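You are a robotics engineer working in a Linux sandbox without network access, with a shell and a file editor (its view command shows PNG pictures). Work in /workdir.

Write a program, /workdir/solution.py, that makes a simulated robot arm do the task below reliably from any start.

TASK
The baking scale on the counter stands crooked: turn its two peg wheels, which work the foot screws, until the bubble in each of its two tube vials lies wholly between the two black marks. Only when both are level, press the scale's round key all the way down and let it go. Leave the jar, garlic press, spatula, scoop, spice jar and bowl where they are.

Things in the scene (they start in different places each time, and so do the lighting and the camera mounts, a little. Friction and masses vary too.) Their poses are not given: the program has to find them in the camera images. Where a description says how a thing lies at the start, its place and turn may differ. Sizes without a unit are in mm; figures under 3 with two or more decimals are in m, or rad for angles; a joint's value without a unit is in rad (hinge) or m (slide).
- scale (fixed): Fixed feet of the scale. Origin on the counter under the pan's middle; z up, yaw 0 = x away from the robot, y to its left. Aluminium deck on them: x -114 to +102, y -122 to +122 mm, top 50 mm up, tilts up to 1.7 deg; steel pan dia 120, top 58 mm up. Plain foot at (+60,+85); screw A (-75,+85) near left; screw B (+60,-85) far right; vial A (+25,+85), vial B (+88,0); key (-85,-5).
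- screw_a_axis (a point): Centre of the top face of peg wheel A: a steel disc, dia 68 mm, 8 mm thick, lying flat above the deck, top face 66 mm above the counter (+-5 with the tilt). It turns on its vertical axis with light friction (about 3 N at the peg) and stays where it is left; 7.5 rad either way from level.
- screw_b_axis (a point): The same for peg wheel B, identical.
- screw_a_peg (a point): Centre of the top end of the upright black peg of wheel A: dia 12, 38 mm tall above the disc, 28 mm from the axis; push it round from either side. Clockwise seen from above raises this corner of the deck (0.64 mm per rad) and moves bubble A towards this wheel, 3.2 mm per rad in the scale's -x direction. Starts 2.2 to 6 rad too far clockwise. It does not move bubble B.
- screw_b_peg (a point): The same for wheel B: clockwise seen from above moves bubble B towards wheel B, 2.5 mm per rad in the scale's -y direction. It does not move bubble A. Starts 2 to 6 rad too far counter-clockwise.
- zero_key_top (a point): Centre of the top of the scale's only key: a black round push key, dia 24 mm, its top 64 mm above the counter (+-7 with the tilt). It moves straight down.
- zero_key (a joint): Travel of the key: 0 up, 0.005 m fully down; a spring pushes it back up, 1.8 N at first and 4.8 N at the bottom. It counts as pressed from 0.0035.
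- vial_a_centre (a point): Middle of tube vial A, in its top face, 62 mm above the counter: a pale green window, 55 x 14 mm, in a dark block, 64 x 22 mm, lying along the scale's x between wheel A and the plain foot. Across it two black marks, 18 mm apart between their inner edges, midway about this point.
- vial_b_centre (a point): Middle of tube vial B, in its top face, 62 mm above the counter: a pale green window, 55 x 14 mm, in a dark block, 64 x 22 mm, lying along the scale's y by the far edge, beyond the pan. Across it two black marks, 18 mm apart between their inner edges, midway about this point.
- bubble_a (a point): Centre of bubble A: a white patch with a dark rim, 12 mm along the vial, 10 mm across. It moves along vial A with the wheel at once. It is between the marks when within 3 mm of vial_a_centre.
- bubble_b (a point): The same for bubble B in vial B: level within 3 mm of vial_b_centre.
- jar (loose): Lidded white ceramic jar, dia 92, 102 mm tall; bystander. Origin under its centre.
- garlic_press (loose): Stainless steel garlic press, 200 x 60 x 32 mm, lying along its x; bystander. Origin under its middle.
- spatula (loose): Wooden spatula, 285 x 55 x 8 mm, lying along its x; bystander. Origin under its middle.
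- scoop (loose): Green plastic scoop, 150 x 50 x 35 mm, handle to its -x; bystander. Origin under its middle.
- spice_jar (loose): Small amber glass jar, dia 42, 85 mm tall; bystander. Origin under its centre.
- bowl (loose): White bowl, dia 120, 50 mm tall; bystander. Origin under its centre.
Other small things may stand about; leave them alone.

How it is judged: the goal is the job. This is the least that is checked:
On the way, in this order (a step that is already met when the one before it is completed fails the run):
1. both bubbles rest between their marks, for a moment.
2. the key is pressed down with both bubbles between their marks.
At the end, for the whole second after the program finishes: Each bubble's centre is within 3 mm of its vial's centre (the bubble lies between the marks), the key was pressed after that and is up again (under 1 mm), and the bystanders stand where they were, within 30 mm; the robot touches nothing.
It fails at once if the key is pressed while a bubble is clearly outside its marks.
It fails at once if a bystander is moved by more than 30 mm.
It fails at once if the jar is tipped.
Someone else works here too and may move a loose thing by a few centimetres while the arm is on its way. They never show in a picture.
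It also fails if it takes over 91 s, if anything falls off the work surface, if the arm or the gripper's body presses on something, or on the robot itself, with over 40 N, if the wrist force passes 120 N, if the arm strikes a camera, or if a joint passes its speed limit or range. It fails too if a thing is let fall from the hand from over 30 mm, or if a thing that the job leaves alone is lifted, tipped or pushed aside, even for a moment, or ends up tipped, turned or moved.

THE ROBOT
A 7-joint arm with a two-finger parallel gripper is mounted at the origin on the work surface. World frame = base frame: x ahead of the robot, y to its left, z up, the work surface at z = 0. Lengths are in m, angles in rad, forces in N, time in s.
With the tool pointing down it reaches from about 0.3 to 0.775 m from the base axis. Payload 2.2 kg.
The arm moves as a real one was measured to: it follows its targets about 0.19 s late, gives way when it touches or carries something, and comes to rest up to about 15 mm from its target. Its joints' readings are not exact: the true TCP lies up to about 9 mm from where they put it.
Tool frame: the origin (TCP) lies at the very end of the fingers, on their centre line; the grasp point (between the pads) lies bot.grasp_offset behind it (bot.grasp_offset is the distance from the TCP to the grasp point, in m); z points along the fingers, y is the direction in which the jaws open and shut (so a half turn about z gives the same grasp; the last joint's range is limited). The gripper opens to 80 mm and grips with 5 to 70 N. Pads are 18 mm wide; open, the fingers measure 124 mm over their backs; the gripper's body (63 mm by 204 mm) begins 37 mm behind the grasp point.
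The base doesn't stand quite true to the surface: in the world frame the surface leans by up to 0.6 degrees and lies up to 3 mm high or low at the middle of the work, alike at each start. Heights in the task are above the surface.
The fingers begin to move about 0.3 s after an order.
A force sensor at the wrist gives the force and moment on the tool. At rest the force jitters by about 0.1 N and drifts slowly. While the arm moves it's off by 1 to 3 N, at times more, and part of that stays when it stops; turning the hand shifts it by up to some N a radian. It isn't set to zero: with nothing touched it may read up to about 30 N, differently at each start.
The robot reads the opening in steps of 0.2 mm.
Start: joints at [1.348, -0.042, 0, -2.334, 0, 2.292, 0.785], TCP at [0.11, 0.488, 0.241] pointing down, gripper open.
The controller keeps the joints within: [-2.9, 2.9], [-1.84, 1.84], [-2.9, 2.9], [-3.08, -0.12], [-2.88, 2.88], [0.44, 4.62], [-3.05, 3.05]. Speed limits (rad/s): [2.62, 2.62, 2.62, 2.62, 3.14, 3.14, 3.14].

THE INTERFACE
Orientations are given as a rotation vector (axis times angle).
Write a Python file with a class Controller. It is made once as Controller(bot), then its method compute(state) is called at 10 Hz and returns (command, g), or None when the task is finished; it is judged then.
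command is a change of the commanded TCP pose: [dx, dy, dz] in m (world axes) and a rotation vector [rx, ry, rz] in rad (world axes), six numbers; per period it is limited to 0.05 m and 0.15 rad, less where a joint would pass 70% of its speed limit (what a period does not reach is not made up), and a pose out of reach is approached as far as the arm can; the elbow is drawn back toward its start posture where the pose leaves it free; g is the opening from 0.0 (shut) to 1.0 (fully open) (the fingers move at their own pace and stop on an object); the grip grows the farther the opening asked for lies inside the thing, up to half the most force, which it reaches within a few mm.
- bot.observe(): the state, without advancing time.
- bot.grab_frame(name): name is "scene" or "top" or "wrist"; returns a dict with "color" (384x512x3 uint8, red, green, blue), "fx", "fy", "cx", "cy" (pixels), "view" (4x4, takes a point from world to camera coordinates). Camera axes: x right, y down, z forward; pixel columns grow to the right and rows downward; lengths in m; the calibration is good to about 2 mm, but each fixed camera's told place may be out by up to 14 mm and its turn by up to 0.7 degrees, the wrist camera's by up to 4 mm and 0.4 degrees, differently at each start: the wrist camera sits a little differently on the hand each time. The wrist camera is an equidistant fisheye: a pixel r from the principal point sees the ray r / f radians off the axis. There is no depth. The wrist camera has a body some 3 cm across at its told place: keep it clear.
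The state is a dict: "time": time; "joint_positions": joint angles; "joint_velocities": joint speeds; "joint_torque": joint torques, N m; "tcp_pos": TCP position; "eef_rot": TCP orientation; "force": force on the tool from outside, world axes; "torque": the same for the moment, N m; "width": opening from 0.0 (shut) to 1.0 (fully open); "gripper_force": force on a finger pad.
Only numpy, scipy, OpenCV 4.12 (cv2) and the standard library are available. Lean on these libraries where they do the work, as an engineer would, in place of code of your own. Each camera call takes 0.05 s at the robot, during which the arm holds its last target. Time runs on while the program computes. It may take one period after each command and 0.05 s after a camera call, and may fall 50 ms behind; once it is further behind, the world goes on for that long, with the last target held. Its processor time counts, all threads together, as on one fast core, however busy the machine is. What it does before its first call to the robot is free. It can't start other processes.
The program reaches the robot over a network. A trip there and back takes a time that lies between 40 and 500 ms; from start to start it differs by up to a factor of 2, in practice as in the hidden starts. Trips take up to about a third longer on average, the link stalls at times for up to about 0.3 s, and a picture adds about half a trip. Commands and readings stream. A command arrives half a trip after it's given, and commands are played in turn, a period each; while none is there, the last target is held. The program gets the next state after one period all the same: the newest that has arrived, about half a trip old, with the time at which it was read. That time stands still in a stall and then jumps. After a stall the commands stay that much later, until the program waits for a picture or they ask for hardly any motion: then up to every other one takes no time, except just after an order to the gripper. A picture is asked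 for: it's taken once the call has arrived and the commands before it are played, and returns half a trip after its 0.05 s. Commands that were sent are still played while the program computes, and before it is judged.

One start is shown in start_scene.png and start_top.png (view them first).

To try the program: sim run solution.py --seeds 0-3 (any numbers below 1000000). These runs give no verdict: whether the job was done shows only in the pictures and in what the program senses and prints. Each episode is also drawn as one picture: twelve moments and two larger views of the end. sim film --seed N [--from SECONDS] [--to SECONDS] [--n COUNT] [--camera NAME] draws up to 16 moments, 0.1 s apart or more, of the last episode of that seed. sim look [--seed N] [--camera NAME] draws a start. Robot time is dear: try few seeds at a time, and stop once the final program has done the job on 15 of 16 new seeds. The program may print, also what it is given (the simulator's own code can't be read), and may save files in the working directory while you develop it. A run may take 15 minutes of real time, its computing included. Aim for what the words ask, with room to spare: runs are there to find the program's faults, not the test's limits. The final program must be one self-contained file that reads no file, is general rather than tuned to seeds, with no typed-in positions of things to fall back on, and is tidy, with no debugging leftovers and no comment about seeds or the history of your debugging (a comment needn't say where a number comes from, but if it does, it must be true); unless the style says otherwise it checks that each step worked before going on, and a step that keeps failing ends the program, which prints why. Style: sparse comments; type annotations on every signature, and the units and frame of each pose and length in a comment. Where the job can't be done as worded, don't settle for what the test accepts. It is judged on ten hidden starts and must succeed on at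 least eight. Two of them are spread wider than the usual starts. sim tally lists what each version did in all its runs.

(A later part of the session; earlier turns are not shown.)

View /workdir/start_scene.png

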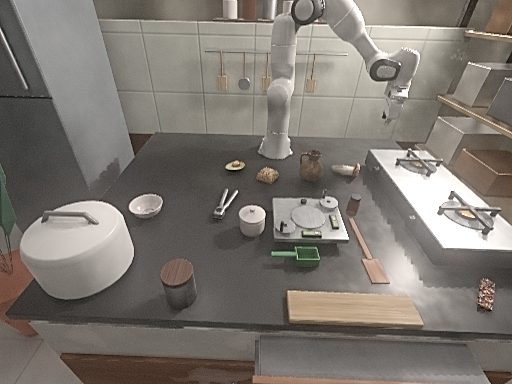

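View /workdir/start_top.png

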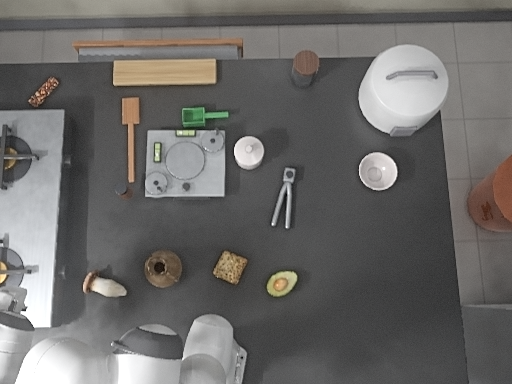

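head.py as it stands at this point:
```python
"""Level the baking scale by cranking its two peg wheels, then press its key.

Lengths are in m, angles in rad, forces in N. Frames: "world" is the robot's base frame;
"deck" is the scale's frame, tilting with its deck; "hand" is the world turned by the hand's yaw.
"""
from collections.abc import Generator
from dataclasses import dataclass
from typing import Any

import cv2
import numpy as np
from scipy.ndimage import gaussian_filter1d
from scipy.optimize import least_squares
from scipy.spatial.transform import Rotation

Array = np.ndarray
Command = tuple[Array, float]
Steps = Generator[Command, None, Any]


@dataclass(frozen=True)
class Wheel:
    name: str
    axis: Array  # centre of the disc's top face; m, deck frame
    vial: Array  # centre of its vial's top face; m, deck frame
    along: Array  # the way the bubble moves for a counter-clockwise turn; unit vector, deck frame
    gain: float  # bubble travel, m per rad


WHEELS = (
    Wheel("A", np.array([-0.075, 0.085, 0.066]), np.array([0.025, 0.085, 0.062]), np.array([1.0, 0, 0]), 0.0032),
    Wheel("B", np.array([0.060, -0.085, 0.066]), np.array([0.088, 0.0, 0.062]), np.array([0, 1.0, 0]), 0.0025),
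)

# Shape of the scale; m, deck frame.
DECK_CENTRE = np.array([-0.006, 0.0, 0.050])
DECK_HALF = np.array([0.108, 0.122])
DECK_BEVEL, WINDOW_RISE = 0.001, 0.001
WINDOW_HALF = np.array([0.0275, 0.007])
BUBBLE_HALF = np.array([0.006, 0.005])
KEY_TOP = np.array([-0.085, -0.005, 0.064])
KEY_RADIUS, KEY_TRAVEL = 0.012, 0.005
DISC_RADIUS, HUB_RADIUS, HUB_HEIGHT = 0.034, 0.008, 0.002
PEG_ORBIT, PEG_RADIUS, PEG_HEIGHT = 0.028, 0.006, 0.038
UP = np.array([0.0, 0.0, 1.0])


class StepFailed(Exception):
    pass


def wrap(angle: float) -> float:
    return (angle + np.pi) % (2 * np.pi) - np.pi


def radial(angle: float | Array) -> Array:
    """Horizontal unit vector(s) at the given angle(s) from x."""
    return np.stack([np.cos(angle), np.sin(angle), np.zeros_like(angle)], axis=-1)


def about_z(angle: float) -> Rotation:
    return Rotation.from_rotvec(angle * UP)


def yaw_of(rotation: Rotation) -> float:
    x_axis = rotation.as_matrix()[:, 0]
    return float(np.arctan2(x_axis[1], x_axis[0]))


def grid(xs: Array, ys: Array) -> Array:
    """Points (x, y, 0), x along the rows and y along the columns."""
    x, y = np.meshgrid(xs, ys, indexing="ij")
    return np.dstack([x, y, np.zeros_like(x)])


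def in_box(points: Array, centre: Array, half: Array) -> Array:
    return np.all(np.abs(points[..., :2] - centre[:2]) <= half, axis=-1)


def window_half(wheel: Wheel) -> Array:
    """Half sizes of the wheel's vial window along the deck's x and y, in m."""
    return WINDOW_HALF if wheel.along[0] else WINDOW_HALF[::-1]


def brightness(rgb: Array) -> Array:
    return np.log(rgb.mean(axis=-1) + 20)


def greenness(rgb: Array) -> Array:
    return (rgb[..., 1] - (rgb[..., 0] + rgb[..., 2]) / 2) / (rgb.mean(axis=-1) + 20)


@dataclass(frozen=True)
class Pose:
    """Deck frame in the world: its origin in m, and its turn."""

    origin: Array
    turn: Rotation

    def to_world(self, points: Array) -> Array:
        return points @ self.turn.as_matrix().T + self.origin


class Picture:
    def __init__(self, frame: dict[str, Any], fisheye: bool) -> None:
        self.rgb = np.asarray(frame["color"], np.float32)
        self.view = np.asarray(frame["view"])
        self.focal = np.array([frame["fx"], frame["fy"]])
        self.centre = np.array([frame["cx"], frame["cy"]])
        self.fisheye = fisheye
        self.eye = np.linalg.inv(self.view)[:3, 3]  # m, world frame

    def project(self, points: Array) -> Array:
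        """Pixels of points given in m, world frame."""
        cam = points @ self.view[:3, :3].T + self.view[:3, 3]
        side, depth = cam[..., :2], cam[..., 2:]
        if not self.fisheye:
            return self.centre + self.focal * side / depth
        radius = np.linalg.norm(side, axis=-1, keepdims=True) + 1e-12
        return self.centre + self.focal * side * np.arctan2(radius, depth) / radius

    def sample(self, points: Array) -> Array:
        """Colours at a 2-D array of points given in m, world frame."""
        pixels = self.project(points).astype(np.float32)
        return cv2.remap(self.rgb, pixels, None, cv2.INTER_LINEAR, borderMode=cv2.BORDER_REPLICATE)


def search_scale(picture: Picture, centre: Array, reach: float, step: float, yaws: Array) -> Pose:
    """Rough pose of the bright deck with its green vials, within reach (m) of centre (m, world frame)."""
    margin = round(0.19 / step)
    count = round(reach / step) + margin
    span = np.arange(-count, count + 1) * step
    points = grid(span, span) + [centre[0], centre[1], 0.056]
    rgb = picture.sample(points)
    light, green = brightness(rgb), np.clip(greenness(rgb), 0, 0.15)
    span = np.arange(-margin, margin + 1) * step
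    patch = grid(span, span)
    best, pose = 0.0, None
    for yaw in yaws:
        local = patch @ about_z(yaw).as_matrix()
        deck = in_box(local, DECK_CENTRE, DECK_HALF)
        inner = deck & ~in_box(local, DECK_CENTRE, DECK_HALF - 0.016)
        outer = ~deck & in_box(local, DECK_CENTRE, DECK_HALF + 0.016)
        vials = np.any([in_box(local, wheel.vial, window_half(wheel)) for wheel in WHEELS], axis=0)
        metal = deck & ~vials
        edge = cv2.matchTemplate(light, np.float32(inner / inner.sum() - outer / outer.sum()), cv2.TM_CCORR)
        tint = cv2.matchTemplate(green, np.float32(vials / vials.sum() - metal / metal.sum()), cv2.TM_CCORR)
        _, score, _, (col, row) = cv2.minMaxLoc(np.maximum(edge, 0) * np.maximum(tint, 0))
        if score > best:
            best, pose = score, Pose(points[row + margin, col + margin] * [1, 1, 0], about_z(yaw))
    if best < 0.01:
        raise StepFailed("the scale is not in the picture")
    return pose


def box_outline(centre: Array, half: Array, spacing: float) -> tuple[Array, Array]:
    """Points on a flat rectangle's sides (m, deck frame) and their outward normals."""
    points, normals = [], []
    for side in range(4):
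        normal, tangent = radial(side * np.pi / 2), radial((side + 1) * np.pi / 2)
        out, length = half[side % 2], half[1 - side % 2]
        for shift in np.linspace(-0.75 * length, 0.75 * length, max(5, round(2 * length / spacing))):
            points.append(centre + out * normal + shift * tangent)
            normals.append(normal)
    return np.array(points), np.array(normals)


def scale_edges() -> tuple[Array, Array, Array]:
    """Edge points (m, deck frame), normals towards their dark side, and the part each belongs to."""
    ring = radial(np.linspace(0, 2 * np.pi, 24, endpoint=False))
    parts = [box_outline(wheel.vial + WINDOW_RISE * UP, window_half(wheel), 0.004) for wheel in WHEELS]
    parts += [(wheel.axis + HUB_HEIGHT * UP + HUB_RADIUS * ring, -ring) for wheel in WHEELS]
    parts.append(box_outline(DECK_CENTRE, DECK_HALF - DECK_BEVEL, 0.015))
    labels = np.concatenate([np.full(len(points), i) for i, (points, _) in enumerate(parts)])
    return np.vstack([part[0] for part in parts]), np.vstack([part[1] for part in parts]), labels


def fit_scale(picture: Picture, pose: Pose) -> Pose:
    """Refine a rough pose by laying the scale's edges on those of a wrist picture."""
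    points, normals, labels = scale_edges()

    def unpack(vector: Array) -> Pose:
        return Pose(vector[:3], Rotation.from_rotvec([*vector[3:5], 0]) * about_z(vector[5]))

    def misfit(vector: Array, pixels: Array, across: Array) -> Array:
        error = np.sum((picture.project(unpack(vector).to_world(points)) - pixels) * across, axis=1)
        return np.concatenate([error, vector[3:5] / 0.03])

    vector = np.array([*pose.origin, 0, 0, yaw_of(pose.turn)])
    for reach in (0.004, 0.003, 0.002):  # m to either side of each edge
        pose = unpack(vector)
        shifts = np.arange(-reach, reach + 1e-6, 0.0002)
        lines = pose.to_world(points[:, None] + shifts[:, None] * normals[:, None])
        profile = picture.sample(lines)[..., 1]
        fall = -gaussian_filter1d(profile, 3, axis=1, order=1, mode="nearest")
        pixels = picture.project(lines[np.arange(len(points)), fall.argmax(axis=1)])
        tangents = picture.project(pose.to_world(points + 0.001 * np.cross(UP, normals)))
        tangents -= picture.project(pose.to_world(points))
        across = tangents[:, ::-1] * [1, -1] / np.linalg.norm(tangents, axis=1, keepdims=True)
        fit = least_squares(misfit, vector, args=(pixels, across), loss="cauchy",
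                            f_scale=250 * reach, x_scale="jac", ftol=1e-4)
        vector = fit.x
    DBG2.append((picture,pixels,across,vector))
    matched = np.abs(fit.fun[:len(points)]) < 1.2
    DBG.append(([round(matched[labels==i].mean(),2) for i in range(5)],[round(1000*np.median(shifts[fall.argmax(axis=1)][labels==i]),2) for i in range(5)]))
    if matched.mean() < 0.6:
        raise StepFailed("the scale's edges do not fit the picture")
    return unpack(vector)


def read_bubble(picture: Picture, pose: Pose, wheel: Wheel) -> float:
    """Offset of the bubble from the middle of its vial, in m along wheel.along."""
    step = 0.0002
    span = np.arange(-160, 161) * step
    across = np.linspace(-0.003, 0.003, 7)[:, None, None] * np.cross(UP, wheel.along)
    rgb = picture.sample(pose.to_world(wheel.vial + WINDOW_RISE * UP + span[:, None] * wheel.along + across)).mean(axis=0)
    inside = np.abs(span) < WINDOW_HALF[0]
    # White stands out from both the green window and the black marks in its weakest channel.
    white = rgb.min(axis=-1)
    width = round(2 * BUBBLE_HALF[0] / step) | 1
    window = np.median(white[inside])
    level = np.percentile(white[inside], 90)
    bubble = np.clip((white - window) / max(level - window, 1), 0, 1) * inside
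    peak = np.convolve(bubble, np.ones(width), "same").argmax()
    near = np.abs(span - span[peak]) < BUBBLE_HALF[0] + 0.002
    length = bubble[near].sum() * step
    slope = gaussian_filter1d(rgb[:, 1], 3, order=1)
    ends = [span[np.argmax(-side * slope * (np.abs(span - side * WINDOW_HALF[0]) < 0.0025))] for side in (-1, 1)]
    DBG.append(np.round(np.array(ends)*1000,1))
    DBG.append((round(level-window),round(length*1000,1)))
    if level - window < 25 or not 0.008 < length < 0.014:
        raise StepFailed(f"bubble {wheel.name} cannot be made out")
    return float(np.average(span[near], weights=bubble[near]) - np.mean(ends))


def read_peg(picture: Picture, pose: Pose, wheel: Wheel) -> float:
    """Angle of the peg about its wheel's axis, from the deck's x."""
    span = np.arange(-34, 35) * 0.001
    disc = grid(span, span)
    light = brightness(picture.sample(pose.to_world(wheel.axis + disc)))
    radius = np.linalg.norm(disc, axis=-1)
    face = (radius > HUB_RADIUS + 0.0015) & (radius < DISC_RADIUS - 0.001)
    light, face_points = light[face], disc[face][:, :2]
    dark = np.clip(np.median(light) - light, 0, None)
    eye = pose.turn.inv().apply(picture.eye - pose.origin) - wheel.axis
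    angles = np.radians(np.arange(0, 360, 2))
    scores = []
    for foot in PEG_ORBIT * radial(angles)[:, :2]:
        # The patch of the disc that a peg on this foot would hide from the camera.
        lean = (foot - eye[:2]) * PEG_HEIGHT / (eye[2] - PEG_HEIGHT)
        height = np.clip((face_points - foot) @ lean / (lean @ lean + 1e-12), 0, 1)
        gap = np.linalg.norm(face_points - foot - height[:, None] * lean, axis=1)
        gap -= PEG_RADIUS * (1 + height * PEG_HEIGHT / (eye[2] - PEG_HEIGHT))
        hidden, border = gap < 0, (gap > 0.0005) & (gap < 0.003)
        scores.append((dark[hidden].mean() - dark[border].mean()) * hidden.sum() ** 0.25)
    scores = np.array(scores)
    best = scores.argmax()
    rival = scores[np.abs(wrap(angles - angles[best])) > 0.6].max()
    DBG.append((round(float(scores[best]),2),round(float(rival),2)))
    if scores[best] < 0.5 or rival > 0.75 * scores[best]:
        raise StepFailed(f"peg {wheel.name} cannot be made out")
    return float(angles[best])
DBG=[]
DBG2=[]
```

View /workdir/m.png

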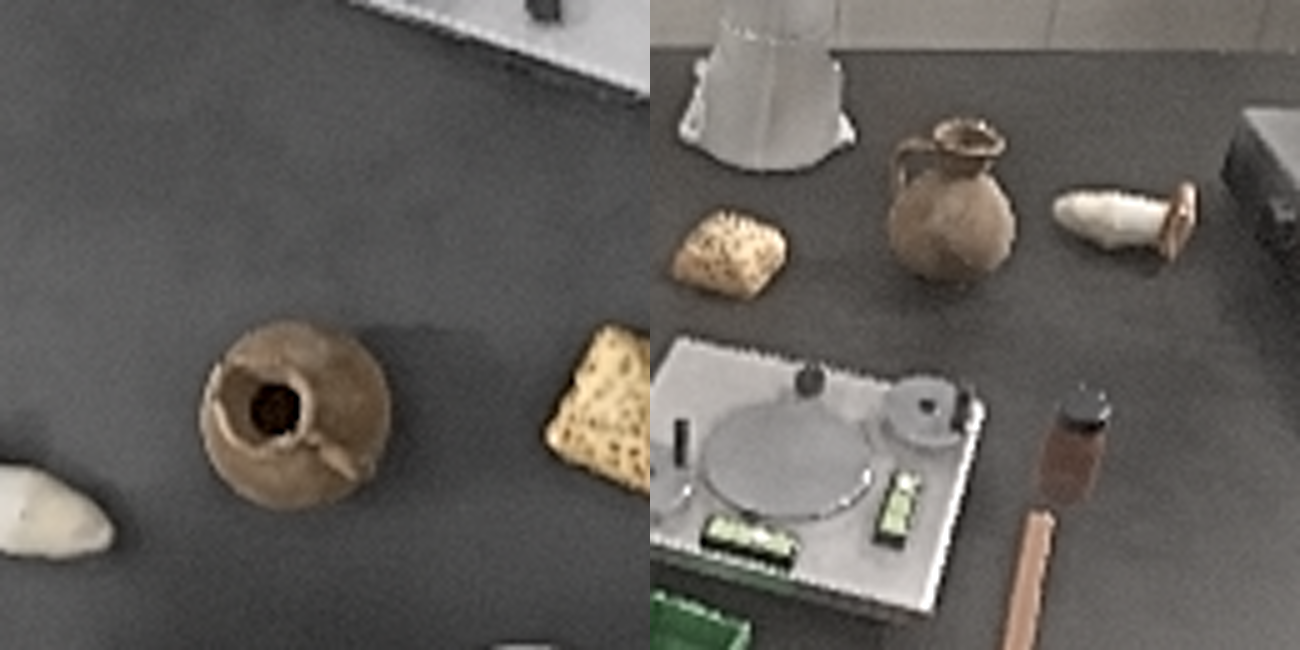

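```bash
cd /workdir; python3 -c "
from head import *
import pickle,glob
st,fr=pickle.load(open(glob.glob('d/s0*')[0],'rb'))
T,S=Picture(fr['top'],False),Picture(fr['scene'],False)
for a,b in [((265,405),(320,138)),((295,415),(302,225))]:
  print(least_squares(lambda p:np.r_[T.project(p)-(np.array(a)/5+[100,190]),S.project(p)-(np.array(b)/5+[250,120])],[.3,0,0]).x)
"
```

```text
[0.26273584 0.14924671 0.16061115]
[0.26119924 0.14938241 0.07271454]
```

```bash
cd /workdir; python3 - <<'E'
s=open('head.py').read()
a=s.index("def read_bubble"); b=s.index("def read_peg")
s=s[:a]+'''def read_bubble(picture: Picture, pose: Pose, wheel: Wheel) -> float:
    """Offset of the bubble from the middle of its vial, in m along wheel.along."""
    step = 0.0002
    span = np.arange(-160, 161) * step
    across = np.linspace(-0.003, 0.003, 7)[:, None, None] * np.cross(UP, wheel.along)
    strip = wheel.vial + span[:, None] * wheel.along + across

    green = picture.sample(pose.to_world(strip + WINDOW_RISE * UP)).mean(axis=0)[:, 1]
    slope = gaussian_filter1d(green, 3, order=1)
    ends = [span[np.argmax(-side * slope * (np.abs(span - side * WINDOW_HALF[0]) < 0.002))] for side in (-1, 1)]

    # White stands out from both the green window and the black marks in its weakest channel.
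    white = picture.sample(pose.to_world(strip + BUBBLE_RISE * UP)).mean(axis=0).min(axis=-1)
    inside = np.abs(span) < WINDOW_HALF[0]
    window, level = np.percentile(white[inside], [50, 90])
    bubble = np.clip((white - window) / max(level - window, 1), 0, 1) * inside
    peak = np.convolve(bubble, np.ones(round(BUBBLE_LENGTH / step) | 1), "same").argmax()
    near = np.abs(span - span[peak]) < BUBBLE_LENGTH / 2 + 0.001
    length = bubble[near].sum() * step
    DBG.append((round(level-window),round(length*1000,1),round(np.ptp(ends)*1000,1)))
    if level - window < 20 or not 0.7 < length / BUBBLE_LENGTH < 1.05:
        raise StepFailed(f"bubble {wheel.name} cannot be made out")
    return float(np.average(span[near], weights=bubble[near]) - np.mean(ends))


'''+s[b:]
s=s.replace("BUBBLE_HALF = np.array([0.006, 0.005])","BUBBLE_LENGTH, BUBBLE_RISE = 0.012, 0.002")
s=s.replace("KEY_RADIUS, KEY_TRAVEL = 0.012, 0.005","KEY_TRAVEL = 0.005")
s=s.replace("    DBG2.append((picture,pixels,across,vector))\n","").replace("DBG2=[]\n","")
s=s.replace("""UP = np.array([0.0, 0.0, 1.0])
""","""SCREW_PITCH = 0.00064  # m per rad
UP = np.array([0.0, 0.0, 1.0])

PERIOD = 0.1  # s
MAX_OPENING = 0.080  # m
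OPEN, GRIP = 0.040 / MAX_OPENING, 0.009 / MAX_OPENING
WRIST_LIMIT, WRIST_NEUTRAL = 2.8, np.pi / 4  # last joint, rad; neutral has the tool's x pointing away from the base
LOOK_HEIGHT = 0.24  # TCP over the counter, m
HOVER, GRIP_DEPTH = 0.022, 0.018  # TCP above and below a peg's top, m
LEVEL_AIM, LEVEL_OK = 0.0013, 0.002  # bubble offsets, m: worth a further turn; still sure to be between the marks
PRESS_FORCE = 10.0  # N, about twice what the key's spring takes
""")
open('head.py','w').write(s)
E
cat > tail.py <<'E'


@dataclass(frozen=True)
class Survey:
    pose: Pose
    offsets: tuple[float, ...]  # of each wheel's bubble, m
    wheel: Wheel | None  # the next one to turn
    peg_angle: float  # of that wheel's peg; rad, deck frame


def wrist_range(position: Array) -> tuple[float, float]:
    """Hand yaws (rad, world frame) that the last joint allows with the TCP at position (m, world frame)."""
    middle = np.arctan2(position[1], position[0]) + WRIST_NEUTRAL
    return middle - WRIST_LIMIT, middle + WRIST_LIMIT


class Arm:
    """Motions with the tool pointing down. Positions are of the TCP, in m, world frame."""

    def __init__(self, state: dict[str, Any]) -> None:
        self.state = state
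        self.target = np.array(state["tcp_pos"])
        self.yaw = yaw_of(Rotation.from_rotvec(state["eef_rot"]))  # rad, world frame, never wrapped
        self.trim = np.zeros(3)  # added to goals to cancel the arm's sag; m, world frame
        self.opening = OPEN

    @property
    def position(self) -> Array:
        return np.array(self.state["tcp_pos"])

    @property
    def force(self) -> Array:
        return np.array(self.state["force"])

    @property
    def width(self) -> float:
        """Gap between the pads, in m."""
        return self.state["width"] * MAX_OPENING

    def command(self, target: Array, yaw: float) -> Command:
        change = np.concatenate([target - self.target, (yaw - self.yaw) * UP])
        self.target, self.yaw = target, yaw
        return change, self.opening

    def hold(self, periods: int) -> Steps:
        for _ in range(periods):
            yield self.command(self.target, self.yaw)

    def move(self, goal: Array, yaw: float, speed: float = 0.25) -> Steps:
        """Straight move at a mean speed in m/s."""
        start, start_yaw = self.target, self.yaw
        shift = goal + self.trim - start
        duration = max(np.linalg.norm(shift) / speed, abs(yaw - start_yaw) / 1.15, 0.4)
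        for share in eased(duration):
            yield self.command(start + share * shift, start_yaw + share * (yaw - start_yaw))

    def settle(self) -> Steps:
        yield from self.hold(4)
        for _ in range(15):
            before = self.state
            yield from self.hold(1)
            elapsed = self.state["time"] - before["time"]
            slow = np.linalg.norm(self.position - before["tcp_pos"]) < 0.006 * elapsed
            if slow and abs(self.state["joint_velocities"][6]) < 0.05:
                return

    def align(self, goal: Array, tolerance: float) -> Steps:
        """Take up the distance by which the arm rests off goal, down to tolerance (m)."""
        for _ in range(4):
            yield from self.settle()
            error = goal - self.position
            LOG('align',np.round(error*1000,1))
            if np.linalg.norm(error) < tolerance:
                return
            self.trim = self.trim + error
            yield self.command(self.target + np.clip(error, -0.02, 0.02), self.yaw)
        yield from self.settle()
        if np.linalg.norm(goal - self.position) > 2 * tolerance:
            raise StepFailed("the arm does not reach its goal")

    def set_fingers(self, opening: float) -> Steps:
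        self.opening = opening
        yield from self.hold(6)
        for _ in range(15):
            before = self.state
            yield from self.hold(1)
            if self.state["time"] > before["time"] and abs(self.state["width"] - before["width"]) < 0.004:
                return

    def guarded(self, steps: Steps, limit: float, trouble: str) -> Steps:
        """Run steps, giving up if the force on the tool changes by more than limit (N)."""
        rest = self.force
        peak = 0
        for command in steps:
            yield command
            peak = max(peak, np.linalg.norm(self.force - rest))
            if np.linalg.norm(self.force - rest) > limit:
                raise StepFailed(trouble)
        LOG('peak force',round(peak,1))


def eased(duration: float) -> Array:
    """Share of the way done after each period of a motion that ramps up, cruises and ramps down."""
    count = int(np.ceil(duration / PERIOD))
    ticks = np.arange(1, count + 1)
    speed = np.minimum(np.minimum(ticks, ticks[::-1]), min(6, count / 3))
    return np.cumsum(speed) / speed.sum()


class Controller:
    def __init__(self, bot: Any) -> None:
        self.bot = bot
        self.arm = Arm(bot.observe())
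        self.camera_bias = np.zeros(3)  # by how much the wrist camera misplaces things; m, hand frame
        self.steps = self.run()

    def compute(self, state: dict[str, Any]) -> Command | None:
        self.arm.state = state
        TRACE(self)
        try:
            return next(self.steps, None)
        except StepFailed as failure:
            print(f"Stopped: {failure}")
            return None

    def run(self) -> Steps:
        top = Picture(self.bot.grab_frame("top"), fisheye=False)
        rough = search_scale(top, np.array([0.55, 0.0]), 0.4, 0.004, np.radians(np.arange(-180, 180, 5)))
        survey = yield from self.calibrate(rough)
        survey = yield from self.level(survey)
        yield from self.press_key(survey.pose)
        survey = yield from self.survey(survey.pose, self.arm.yaw, np.inf)
        if max(map(abs, survey.offsets)) > LEVEL_OK:
            raise StepFailed("the scale is no longer level after the key press")
        print("Done: scale level, key pressed and released")

    def survey(self, known: Pose, yaw: float, tolerance: float) -> Steps:
        """Look at the scale from the side nearest to the hand yaw given, and from the others if need be.

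        A wheel is due for a turn if its bubble is off by more than tolerance (m).
        """
        centre = known.to_world(DECK_CENTRE * [1, 1, 0])
        low, high = wrist_range(centre)
        sides = [side for side in yaw_of(known.turn) + np.arange(-4, 5) * np.pi / 2 if low < side < high]
        for side in sorted(sides, key=lambda side: abs(side - yaw)):
            yield from self.arm.move(centre + LOOK_HEIGHT * UP - 0.01 * radial(side), side)
            yield from self.arm.settle()
            picture = Picture(self.bot.grab_frame("wrist"), fisheye=True)
            SAVE(picture, known)
            try:
                yaws = yaw_of(known.turn) + np.radians(np.arange(-8, 9, 2))
                pose = fit_scale(picture, search_scale(picture, known.origin, 0.06, 0.002, yaws))
                offsets = tuple(read_bubble(picture, pose, wheel) for wheel in WHEELS)
                due = next((wheel for wheel, offset in zip(WHEELS, offsets) if abs(offset) > tolerance), None)
                peg_angle = read_peg(picture, pose, due) if due else 0.0
            except StepFailed as failure:
                LOG(DBG); DBG.clear()
                print(f"Changing the view: {failure}")
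                continue
            print("Bubble offsets: A {:+.1f} mm, B {:+.1f} mm".format(*np.multiply(offsets, 1000)))
            pose = Pose(pose.origin - about_z(side).apply(self.camera_bias), pose.turn)
            LOG(np.round(pose.to_world(DECK_CENTRE)*1000,1),np.round(np.degrees(pose.turn.as_euler('xyz')),1),round(side,2),round(peg_angle,2),DBG); DBG.clear()
            return Survey(pose, offsets, due, peg_angle)
        raise StepFailed("the scale cannot be read from any side")

    def calibrate(self, rough: Pose) -> Steps:
        """Find the wrist camera's sideways bias from two views, since it turns with the hand."""
        first = yield from self.survey(rough, self.arm.yaw, np.inf)
        first_yaw = self.arm.yaw
        low, _ = wrist_range(rough.origin)
        other_side = first_yaw - np.pi if first_yaw - np.pi > low else first_yaw + np.pi
        second = yield from self.survey(first.pose, other_side, LEVEL_AIM)
        swing = (about_z(self.arm.yaw).as_matrix() - about_z(first_yaw).as_matrix())[:2, :2]
        gap = second.pose.to_world(DECK_CENTRE) - first.pose.to_world(DECK_CENTRE)
        self.camera_bias[:2] = np.linalg.pinv(swing) @ gap[:2]
        LOG('bias',np.round(self.camera_bias*1000,1))
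        pose = Pose(second.pose.origin - about_z(self.arm.yaw).apply(self.camera_bias), second.pose.turn)
        return replace(second, pose=pose)

    def level(self, survey: Survey) -> Steps:
        turns = {wheel.name: 0 for wheel in WHEELS}
        while survey.wheel:
            wheel = survey.wheel
            if turns[wheel.name] == 4:
                raise StepFailed(f"wheel {wheel.name} does not bring its bubble between the marks")
            turns[wheel.name] += 1
            next_view = yield from self.turn_wheel(survey)
            tolerance = LEVEL_AIM if self.arm.state["time"] < 50 else LEVEL_OK
            survey = yield from self.survey(survey.pose, next_view, tolerance)
        return survey

    def turn_wheel(self, survey: Survey) -> Steps:
        """Grip the due wheel's peg and carry it round, the hand turning with it so that it does not slip.

        Returns the hand yaw (rad, world frame) from which to look next.
        """
        arm, wheel, pose = self.arm, survey.wheel, survey.pose
        axis = pose.to_world(wheel.axis + (PEG_HEIGHT - GRIP_DEPTH) * UP)  # at the height of the grip
        bearing = survey.peg_angle + yaw_of(pose.turn)
        low, high = wrist_range(axis)
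        offset = survey.offsets[0 if wheel is WHEELS[0] else 1]
        turn = float(np.clip(-offset / wheel.gain, low - high, high - low))

        # Jaws along the peg's path keep the hand's sweep smallest; the wrist's range comes first.
        ideal = bearing + np.arange(-5, 6) * np.pi
        possible = np.clip(ideal, low - min(turn, 0), high - max(turn, 0))
        yaw = possible[np.argmin(10 * np.abs(possible - ideal) + np.abs(possible - arm.yaw))]
        LOG('turn',wheel.name,round(turn,2),'yaw',round(yaw,2))

        def on_orbit(angle: float) -> Array:
            return axis + PEG_ORBIT * radial(bearing + angle) - SCREW_PITCH * angle * UP

        def crank() -> Steps:
            for share in eased(abs(turn) / 1.1 + 0.5):
                yield arm.command(on_orbit(share * turn) + arm.trim, yaw + share * turn)
            yield from arm.hold(3)

        def descend() -> Steps:
            yield from arm.move(on_orbit(0), yaw, speed=0.04)
            yield from arm.align(on_orbit(0), 0.0025)

        lift = (GRIP_DEPTH + HOVER) * UP
        yield from arm.move(on_orbit(0) + lift, yaw, speed=0.15)
        try:
            yield from arm.align(on_orbit(0) + lift, 0.005)
            yield from arm.guarded(descend(), 12, f"a finger came down on something at wheel {wheel.name}")
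            SNAP(self)
            yield from arm.set_fingers(GRIP)
            LOG('grip',round(arm.width*1000,1),arm.state['gripper_force'])
            if abs(arm.width - 2 * PEG_RADIUS) > 0.0015:
                raise StepFailed(f"peg {wheel.name} is not between the pads")
            yield from arm.guarded(crank(), 40, f"wheel {wheel.name} resists")
            LOG('end grip',round(arm.width*1000,1),arm.state['gripper_force'])
            SNAP(self)
            next_view = arm.yaw
        except StepFailed as failure:
            print(f"Trying again: {failure}")
            next_view = arm.yaw + np.pi / 2
        yield from arm.set_fingers(OPEN)
        yield from arm.move(arm.position + lift, arm.yaw, speed=0.08)
        return next_view

    def press_key(self, pose: Pose) -> Steps:
        arm = self.arm
        key = pose.to_world(KEY_TOP)
        # The gripper's body comes down to the pegs' height, so it has to lie along the deck's x.
        yaw = min(yaw_of(pose.turn) + np.array([-0.5, 0.5]) * np.pi, key=lambda side: abs(side - arm.yaw))
        above = key + 0.012 * UP
        arm.opening = 0.0
        yield from arm.move(key + 0.07 * UP, yaw, speed=0.15)
        yield from arm.move(above, yaw, speed=0.07)
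        for _ in range(2):
            yield from arm.align(above, 0.002)
            pressed = yield from self.push_to_stop(key)
            yield from arm.move(above, yaw, speed=0.04)
            if pressed:
                break
        arm.opening = OPEN
        yield from arm.move(key + 0.07 * UP, yaw, speed=0.1)
        if not pressed:
            raise StepFailed("the key did not go down to its stop")

    def push_to_stop(self, key: Array) -> Steps:
        """Push down on the key's top (m, world frame); returns whether it was felt to bottom out."""
        arm = self.arm
        rest = arm.force[2]
        while arm.force[2] - rest < PRESS_FORCE and arm.target[2] - arm.trim[2] > key[2] - 0.035:
            yield arm.command(arm.target - 0.001 * UP, arm.yaw)
        yield from arm.hold(6)
        force, depth = arm.force[2] - rest, key[2] - arm.position[2]
        SNAP(self)
        print(f"Key pushed with {force:.1f} N, {1000 * depth:.1f} mm below where its top was seen")
        return force > 0.7 * PRESS_FORCE and abs(depth - KEY_TRAVEL) < 0.008
E
cat > dbg.py <<'E'

import pickle as _pk, os as _os
_D={'tr':[],'pics':[],'snaps':[]}; _T=[0]
def LOG(*a):
    with np.printoptions(legacy='1.25'): print(round(_T[0],1),*a)
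def TRACE(c):
    _T[0]=c.arm.state['time']; _D['tr'].append((c.arm.state,c.arm.target.copy(),c.arm.yaw))
def SAVE(p,k): _D['pics'].append(({**p.__dict__,'rgb':p.rgb.astype(np.uint8)},k.origin,k.turn.as_rotvec()))
def SNAP(c): _D['snaps'].append(c.bot.grab_frame('wrist')['color'])
_oc=Controller.compute
def _c(self,st):
    r=_oc(self,st)
    if r is None:
        _pk.dump(_D,open(f'/workdir/d/r_{_os.getpid()}.pk','wb')); print('file',_os.getpid())
    return r
Controller.compute=_c
E
sed -i 's/from dataclasses import dataclass$/from dataclasses import dataclass, replace/' head.py
cat head.py tail.py dbg.py > dev.py; sim run dev.py --seeds 0-1
```

```text
seed 0: ran (46.66 s, 0.37 s of it while the program computed)
  peaks (forces smoothed over 0.04 s; joint_speed as a share of its limit): {'wrist_N': 12.9, 'joint_speed': 0.48}
  printed:
    Bubble offsets: A -16.5 mm, B +6.1 mm
    3.7 [579.  -30.4  54. ] [ -0.1  -0.2 -17.4] 1.22 0.0 [([1.0, 1.0, 1.0, 0.92, 0.93], [0.4, 0.4, 0.0, -0.2, -0.2]), (86, 10.1, 55.8), (85, 9.6, 55.6)]
    Bubble offsets: A -16.9 mm, B +6.6 mm
    7.1 [578.9 -25.7  53.7] [  1.   -0.5 -17.6] -1.88 0.98 [([1.0, 1.0, 1.0, 0.96, 0.87], [0.2, 0.4, 0.2, 0.0, -0.6]), (76, 10.1, 55.6), (78, 10.0, 55.8), (3.4, 0.83)]
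    7.1 bias [-2.2 -0.8  0. ]
    7.1 turn A 5.28 yaw -1.88
    8.9 align [ 3.4 -0.9  2.1]
    10.4 align [ 4.6 -0.7  0.4]
    11.0 align [ 3.2  0.6 -0.4]
    11.6 align [ 0.1 -0.2 -0.5]
    11.6 peak force 1.4
    12.5 grip 11.3 34.91609215736389
    18.2 peak force 14.3
    18.2 end grip 11.3 34.944546818733215
    Bubble offsets: A +0.2 mm, B +6.3 mm
    21.0 [577.9 -27.9  52. ] [ -0.5  -2.5 -17.8] 2.83 2.34 [([1.0, 1.0, 1.0, 0.88, 0.85], [0.3, 0.1, 0.0, 0.0, 0.0]), (84, 10.0, 55.6), (82, 9.4, 55.4), (1.22, 0.0)]
    21.0 turn B -2.53 yaw 2.03
    22.8 align [-1.8  0.4  1.6]
    24.3 align [-1.4 -1.9  0. ]
    24.3 peak force 1.3
    25.2 grip 11.3 34.92623797617853
    28.4 peak force 7.1
    28.4 end grip 11.3 35.03015220165253
    Bubble offsets: A +0.1 mm, B -0.4 mm
    31.9 [578.2 -28.5  53.7] [  0.2  -1.6 -17.4] -0.31 0.0 [([1.0, 1.0, 0.88, 1.0, 0.92], [0.2, 0.2, -0.2, -0.2, 0.0]), (75, 10.1, 55.6), (82, 9.8, 55.4)]
    35.0 align [-1.6  0.2  1.1]
    35.5 align [-1.6 -0.4  1.3]
    36.1 align [-1.6 -0.2  1.4]
    36.8 align [-1.5 -0.3  1.4]
    Key pushed with 11.6 N, 4.5 mm below where its top was seen
    Bubble offsets: A +0.2 mm, B -0.1 mm
    45.0 [578.4 -27.8  52.6] [  0.4  -2.  -17.5] -1.87 0.0 [([1.0, 1.0, 1.0, 0.96, 0.77], [0.4, 0.4, 0.2, 0.0, -0.4]), (74, 10.1, 55.8), (79, 9.8, 55.8)]
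    Done: scale level, key pressed and released
    file 5413
seed 1: ran (46.68 s, 0.52 s of it while the program computed)
  peaks (forces smoothed over 0.04 s; joint_speed as a share of its limit): {'wrist_N': 15.26, 'joint_speed': 0.44}
  printed:
    Bubble offsets: A -10.4 mm, B +11.1 mm
    3.4 [616.8 133.1  56.1] [-0.2 -0.3 32.5] 2.09 0.0 [([1.0, 1.0, 1.0, 1.0, 0.6], [0.2, 0.0, -0.2, -0.4, -0.4]), (69, 9.9, 55.0), (66, 9.6, 55.0)]
    Bubble offsets: A -10.5 mm, B +11.4 mm
    6.9 [618.9 137.2  53.1] [ 1.4 -0.5 32.6] -1.0 2.93 [([1.0, 1.0, 1.0, 0.96, 0.95], [0.2, 0.4, 0.0, -0.6, -0.6]), (77, 9.9, 55.8), (76, 10.4, 55.8), (1.08, 0.06)]
    6.9 bias [-1.2  2.   0. ]
    6.9 turn A 3.3 yaw 0.36
    9.1 align [-1.8 -2.9  5.2]
    9.7 align [-0.8 -0.3  0.2]
    11.3 align [ 5.3  1.8 -5.7]
    11.9 align [ 3.9  1.3 -0.4]
    12.6 align [-0.6 -0.2 -0.3]
    12.6 peak force 1.3
    13.5 grip 11.3 34.982390999794006
    17.3 peak force 5.2
    17.3 end grip 11.3 35.15431995263498
    Bubble offsets: A +0.7 mm, B +10.9 mm
    20.2 [617.5 133.3  53.5] [-0.4 -1.4 32.5] 3.71 4.22 [([1.0, 1.0, 1.0, 1.0, 0.82], [0.2, 0.0, -0.3, -0.2, -0.7]), (73, 10.0, 55.4), (67, 9.5, 54.8), (3.51, 2.35)]
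    20.2 turn B -4.34 yaw 2.46
    22.2 align [-2.   1.1  1.8]
    23.7 align [ 0.7 -1.5  0.7]
    23.7 peak force 1.3
    24.7 grip 11.3 34.953925581648946
    29.5 peak force 15.8
    29.5 end grip 11.3 35.31876817345619
    Bubble offsets: A +0.6 mm, B +0.9 mm
    32.5 [617.7 135.1  51.6] [ 0.7 -0.8 33. ] -1.0 0.0 [([1.0, 1.0, 1.0, 0.75, 0.92], [0.4, 0.5, -0.2, -0.6, -0.6]), (76, 10.2, 56.0), (76, 10.3, 56.2)]
    35.1 align [-1.3 -2.7  2.1]
    35.7 align [-1.6 -0.8  2.1]
    36.3 align [-1.6 -0.4  2.1]
    36.9 align [-2.1 -0.4  1.3]
    Key pushed with 12.1 N, 2.5 mm below where its top was seen
    Bubble offsets: A +0.5 mm, B +0.9 mm
    45.1 [617.4 135.5  51.6] [ 0.7 -1.2 32.8] -1.0 0.0 [([1.0, 1.0, 1.0, 0.92, 0.93], [0.4, 0.5, -0.2, -0.6, -0.6]), (76, 10.4, 56.0), (74, 10.4, 55.8)]
    Done: scale level, key pressed and released
    file 5414
seed 0 drawn, picture: /workdir/pics/film_7_0.png
seed 1 drawn, picture: /workdir/pics/film_7_1.png
2 run
```

```bash
cd /workdir; cat > show.py <<'E'
import cv2,numpy as np,pickle,sys
rows=[]
for n in sys.argv[1:]:
    D=pickle.load(open(f'd/r_{n}.pk','rb'))
    im=[s[:,56:456,::-1] for s in D['snaps'][:5]]+[D['pics'][-1][0]['rgb'][:,56:456,::-1]]
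    im+=[np.zeros_like(im[0])]*(6-len(im)); rows.append(np.hstack(im))
cv2.imwrite('m.png',np.vstack(rows))
E
python3 show.py 5413 5414; python3 -c "
import numpy as np,pickle
np.set_printoptions(precision=1,suppress=True,linewidth=200)
D=pickle.load(open('d/r_5413.pk','rb'))
print(max(abs(s['joint_positions'][6]) for s,_,_ in D['tr']))
for i,(st,p,y) in enumerate(D['tr']):
  if 12<st['time']<20 and i%3==0 or 37<st['time']<42.5: print(round(st['time'],2),p*1000,(st['tcp_pos'])*1000,round(y,2),st['force'],round(st['width'],2))
"
```

View /workdir/m.png

View /workdir/pics/film_7_0.png

```text
2.7895266829722494
12.14 [568.1  90.6  90.5] [560.3  90.9  91. ] -1.88 [  7.   10.9 -27.1] 0.48
12.44 [568.1  90.6  90.5] [561.4  90.8  91.2] -1.88 [  6.8  11.9 -29.5] 0.14
12.74 [567.1  91.7  90.5] [561.5  90.8  90.9] -1.83 [  4.6  10.1 -22.6] 0.14
13.04 [562.7  95.8  90.4] [561.2  91.9  90.9] -1.61 [  0.5   8.2 -18.7] 0.14
13.34 [554.6  99.8  90.2] [557.7  96.1  90.8] -1.29 [  3.4   8.7 -20.7] 0.14
13.64 [545.7 101.2  90. ] [551.6 100.3  90.6] -0.96 [  4.6   9.7 -22.7] 0.14
13.94 [536.8  99.6  89.8] [544.4 102.6  90.4] -0.64 [  5.5  11.  -22.2] 0.14
14.24 [528.9  95.2  89.5] [536.7 102.5  90.1] -0.32 [  7.6  12.4 -22.8] 0.14
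14.54 [522.8  88.6  89.3] [529.5  99.9  89.9] 0.01 [  8.2  14.2 -22.9] 0.14
14.84 [519.1  80.4  89.1] [523.6  95.2  89.6] 0.33 [  7.4  17.  -23.7] 0.14
15.14 [518.2  71.4  88.9] [519.5  88.8  89.2] 0.65 [  5.9  18.7 -22.6] 0.14
15.44 [520.2  62.7  88.7] [517.7  81.5  88.9] 0.98 [  6.2  19.6 -22.4] 0.14
15.74 [524.9  55.   88.5] [518.3  74.   88.7] 1.3 [  8.9  21.3 -27.8] 0.14
16.04 [531.8  49.1  88.3] [521.1  67.5  88.4] 1.62 [  9.   21.1 -28.5] 0.14
16.34 [540.1  45.8  88.1] [526.2  62.1  88.2] 1.95 [  5.8  20.5 -27.2] 0.14
16.64 [549.1  45.3  87.9] [532.5  58.8  87.9] 2.27 [  2.4  20.6 -25.4] 0.14
16.94 [557.8  47.7  87.7] [539.3  57.5  87.7] 2.59 [  1.2  18.3 -26. ] 0.14
17.24 [565.3  52.7  87.5] [546.3  58.5  87.6] 2.92 [ -0.   16.7 -24.8] 0.14
17.54 [570.5  59.4  87.3] [552.7  61.7  87.4] 3.22 [ -0.4  16.5 -25.8] 0.14
17.84 [572.4  63.5  87.2] [557.2  66.   87.3] 3.38 [ -0.5  15.3 -24.3] 0.14
18.14 [572.6  64.   87.2] [559.1  68.7  87.3] 3.4 [ -1.2  14.3 -24.4] 0.14
18.6 [572.6  64.   87.2] [559.6  69.5  87.2] 3.4 [ -4.4  13.7 -18.4] 0.14
18.9 [572.6  64.   87.2] [562.8  66.5  87.4] 3.4 [  5.5  12.7 -27. ] 0.27
19.2 [572.6  64.   87.2] [566.4  63.   86.9] 3.4 [  5.   12.7 -26.7] 0.5
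19.5 [573.2  63.8 102.1] [566.8  64.2  86. ] 3.4 [  4.8  12.8 -27.1] 0.5
19.8 [574.2  63.4 126.4] [573.5  65.1  96.4] 3.4 [  4.7  13.1 -27.5] 0.5
37.05 [502.4 -10.3  82.6] [502.5  -9.2  76. ] -1.87 [  7.1  10.7 -26.8] 0.01
37.15 [502.4 -10.3  82.6] [502.5  -9.3  76. ] -1.87 [  6.9  10.7 -26.5] 0.01
37.25 [502.4 -10.3  82.6] [502.5  -9.4  76. ] -1.87 [  7.1  10.7 -26.7] 0.01
37.35 [502.4 -10.3  82.6] [502.5  -9.3  76. ] -1.87 [  6.9  10.7 -26.7] 0.01
37.45 [502.4 -10.3  81.6] [502.5  -9.3  75.9] -1.87 [  7.   10.7 -26.8] 0.01
37.55 [502.4 -10.3  80.6] [502.5  -9.2  75.9] -1.87 [  7.3  10.5 -26.7] 0.01
37.65 [502.4 -10.3  79.6] [502.5  -9.2  76. ] -1.87 [  7.   10.5 -26.5] 0.01
37.75 [502.4 -10.3  78.6] [502.5  -9.1  75.9] -1.87 [  7.2  10.4 -26.6] 0.01
37.85 [502.4 -10.3  77.6] [502.4  -9.1  75.9] -1.87 [  6.9  10.5 -26.4] 0.01
37.95 [502.4 -10.3  76.6] [502.1  -9.1  75.6] -1.87 [  7.2  10.8 -26.4] 0.01
38.05 [502.4 -10.3  75.6] [501.8  -9.1  75.4] -1.87 [  6.8  10.6 -26.8] 0.01
38.15 [502.4 -10.3  74.6] [501.4  -9.1  75.1] -1.87 [  6.9  10.6 -26.8] 0.01
38.25 [502.4 -10.3  73.6] [501.1  -9.   74.8] -1.87 [  7.   10.3 -26.8] 0.01
38.35 [502.4 -10.3  72.6] [500.7  -9.   74.5] -1.87 [  7.4  10.7 -26.6] 0.01
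38.45 [502.4 -10.3  71.6] [500.4  -9.   74.2] -1.87 [  7.3  10.8 -26.9] 0.01
38.55 [502.4 -10.3  70.6] [500.1  -8.9  73.9] -1.87 [  7.1  10.9 -26.7] 0.01
38.64 [502.4 -10.3  69.6] [500.   -8.9  73.4] -1.87 [  7.   11.1 -27.1] 0.01
38.75 [502.4 -10.3  68.6] [499.9  -8.9  72.4] -1.87 [  7.4  11.1 -27.1] 0.01
38.85 [502.4 -10.3  67.6] [499.8  -8.9  71.4] -1.87 [  7.1  10.6 -27. ] 0.01
38.95 [502.4 -10.3  66.6] [499.7  -8.9  70.3] -1.87 [  7.5  11.3 -26.9] 0.01
39.05 [502.4 -10.3  65.6] [499.5  -8.9  69.2] -1.87 [  7.1  11.1 -26.6] 0.01
39.15 [502.4 -10.3  64.6] [499.4  -8.9  68.2] -1.87 [  6.8  11.6 -27. ] 0.01
39.25 [502.4 -10.3  63.6] [499.3  -8.9  67.2] -1.87 [  6.6  11.1 -26.8] 0.01
39.35 [502.4 -10.3  62.6] [499.3  -8.9  66.3] -1.87 [  6.4  11.2 -25.9] 0.01
39.45 [502.4 -10.3  61.6] [499.3  -8.9  65.9] -1.87 [  6.3  10.9 -25.5] 0.01
39.55 [502.4 -10.3  60.6] [499.3  -8.8  65.6] -1.87 [  6.5  11.  -25.6] 0.01
39.65 [502.4 -10.3  59.6] [499.3  -8.8  65.2] -1.87 [  6.3  11.2 -25.1] 0.01
39.75 [502.4 -10.3  58.6] [499.3  -8.9  64.6] -1.87 [  6.4  10.9 -24.8] 0.01
39.84 [502.4 -10.3  57.6] [499.3  -8.8  64. ] -1.87 [  6.2  11.2 -24.4] 0.01
39.95 [502.4 -10.3  56.6] [499.3  -8.8  63.4] -1.87 [  6.2  11.2 -24.1] 0.01
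40.05 [502.4 -10.3  55.6] [499.3  -8.8  62.9] -1.87 [  5.8  11.4 -24. ] 0.01
40.15 [502.4 -10.3  54.6] [499.3  -8.8  62.3] -1.87 [  5.6  11.1 -23.8] 0.01
40.25 [502.4 -10.3  53.6] [499.3  -8.8  61.8] -1.87 [  5.6  10.8 -23.2] 0.01
40.35 [502.4 -10.3  52.6] [499.3  -8.8  61.2] -1.87 [  5.1  10.8 -21.3] 0.01
40.45 [502.4 -10.3  51.6] [499.3  -8.8  61.3] -1.87 [  4.4  11.2 -20.8] 0.01
40.55 [502.4 -10.3  50.6] [499.3  -8.8  61.2] -1.87 [  4.7  11.1 -20.7] 0.01
40.65 [502.4 -10.3  49.6] [499.3  -8.8  61.2] -1.87 [  4.4  11.1 -19.9] 0.01
40.75 [502.4 -10.3  48.6] [499.3  -8.8  61.1] -1.87 [  4.1  11.  -19.3] 0.01
40.85 [502.4 -10.3  47.6] [499.4  -8.8  61.1] -1.87 [  3.7  11.4 -18.8] 0.01
40.94 [502.4 -10.3  46.6] [499.3  -8.8  61.1] -1.87 [  3.4  11.3 -17.9] 0.01
41.04 [502.4 -10.3  45.6] [499.3  -8.8  61. ] -1.87 [  3.2  11.5 -17. ] 0.01
41.15 [502.4 -10.3  44.6] [499.3  -8.8  61. ] -1.87 [  2.9  11.4 -16.2] 0.01
41.25 [502.4 -10.3  44.6] [499.3  -8.8  60.9] -1.87 [  2.8  11.3 -15.9] 0.01
41.35 [502.4 -10.3  44.6] [499.3  -8.8  60.9] -1.87 [  2.6  11.1 -15.3] 0.01
41.45 [502.4 -10.3  44.6] [499.3  -8.8  60.9] -1.87 [  2.6  11.2 -14.8] 0.01
41.55 [502.4 -10.3  44.6] [499.3  -8.8  60.9] -1.87 [  2.5  11.3 -15. ] 0.01
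41.65 [502.4 -10.3  44.6] [499.3  -8.8  60.9] -1.87 [  2.5  11.2 -15.1] 0.01
41.75 [502.4 -10.3  44.6] [499.3  -8.8  60.9] -1.87 [  2.5  11.4 -15.1] 0.01
41.99 [502.4 -10.3  46.1] [499.3  -8.8  60.9] -1.87 [  2.5  11.4 -14.9] 0.01
42.09 [502.4 -10.3  49.1] [499.3  -8.8  60.9] -1.87 [  2.6  11.3 -15.2] 0.01
42.19 [502.4 -10.3  53.6] [499.3  -8.8  60.9] -1.87 [  2.7  11.2 -15.1] 0.01
42.28 [502.4 -10.3  58.6] [499.3  -8.8  60.9] -1.87 [  2.7  11.3 -15.2] 0.01
42.39 [502.4 -10.3  63.6] [499.4  -8.8  61.1] -1.87 [  2.3  11.2 -17.9] 0.01
42.49 [502.4 -10.3  68.6] [499.5  -8.8  61.3] -1.87 [  2.4  11.  -20.5] 0.01
```

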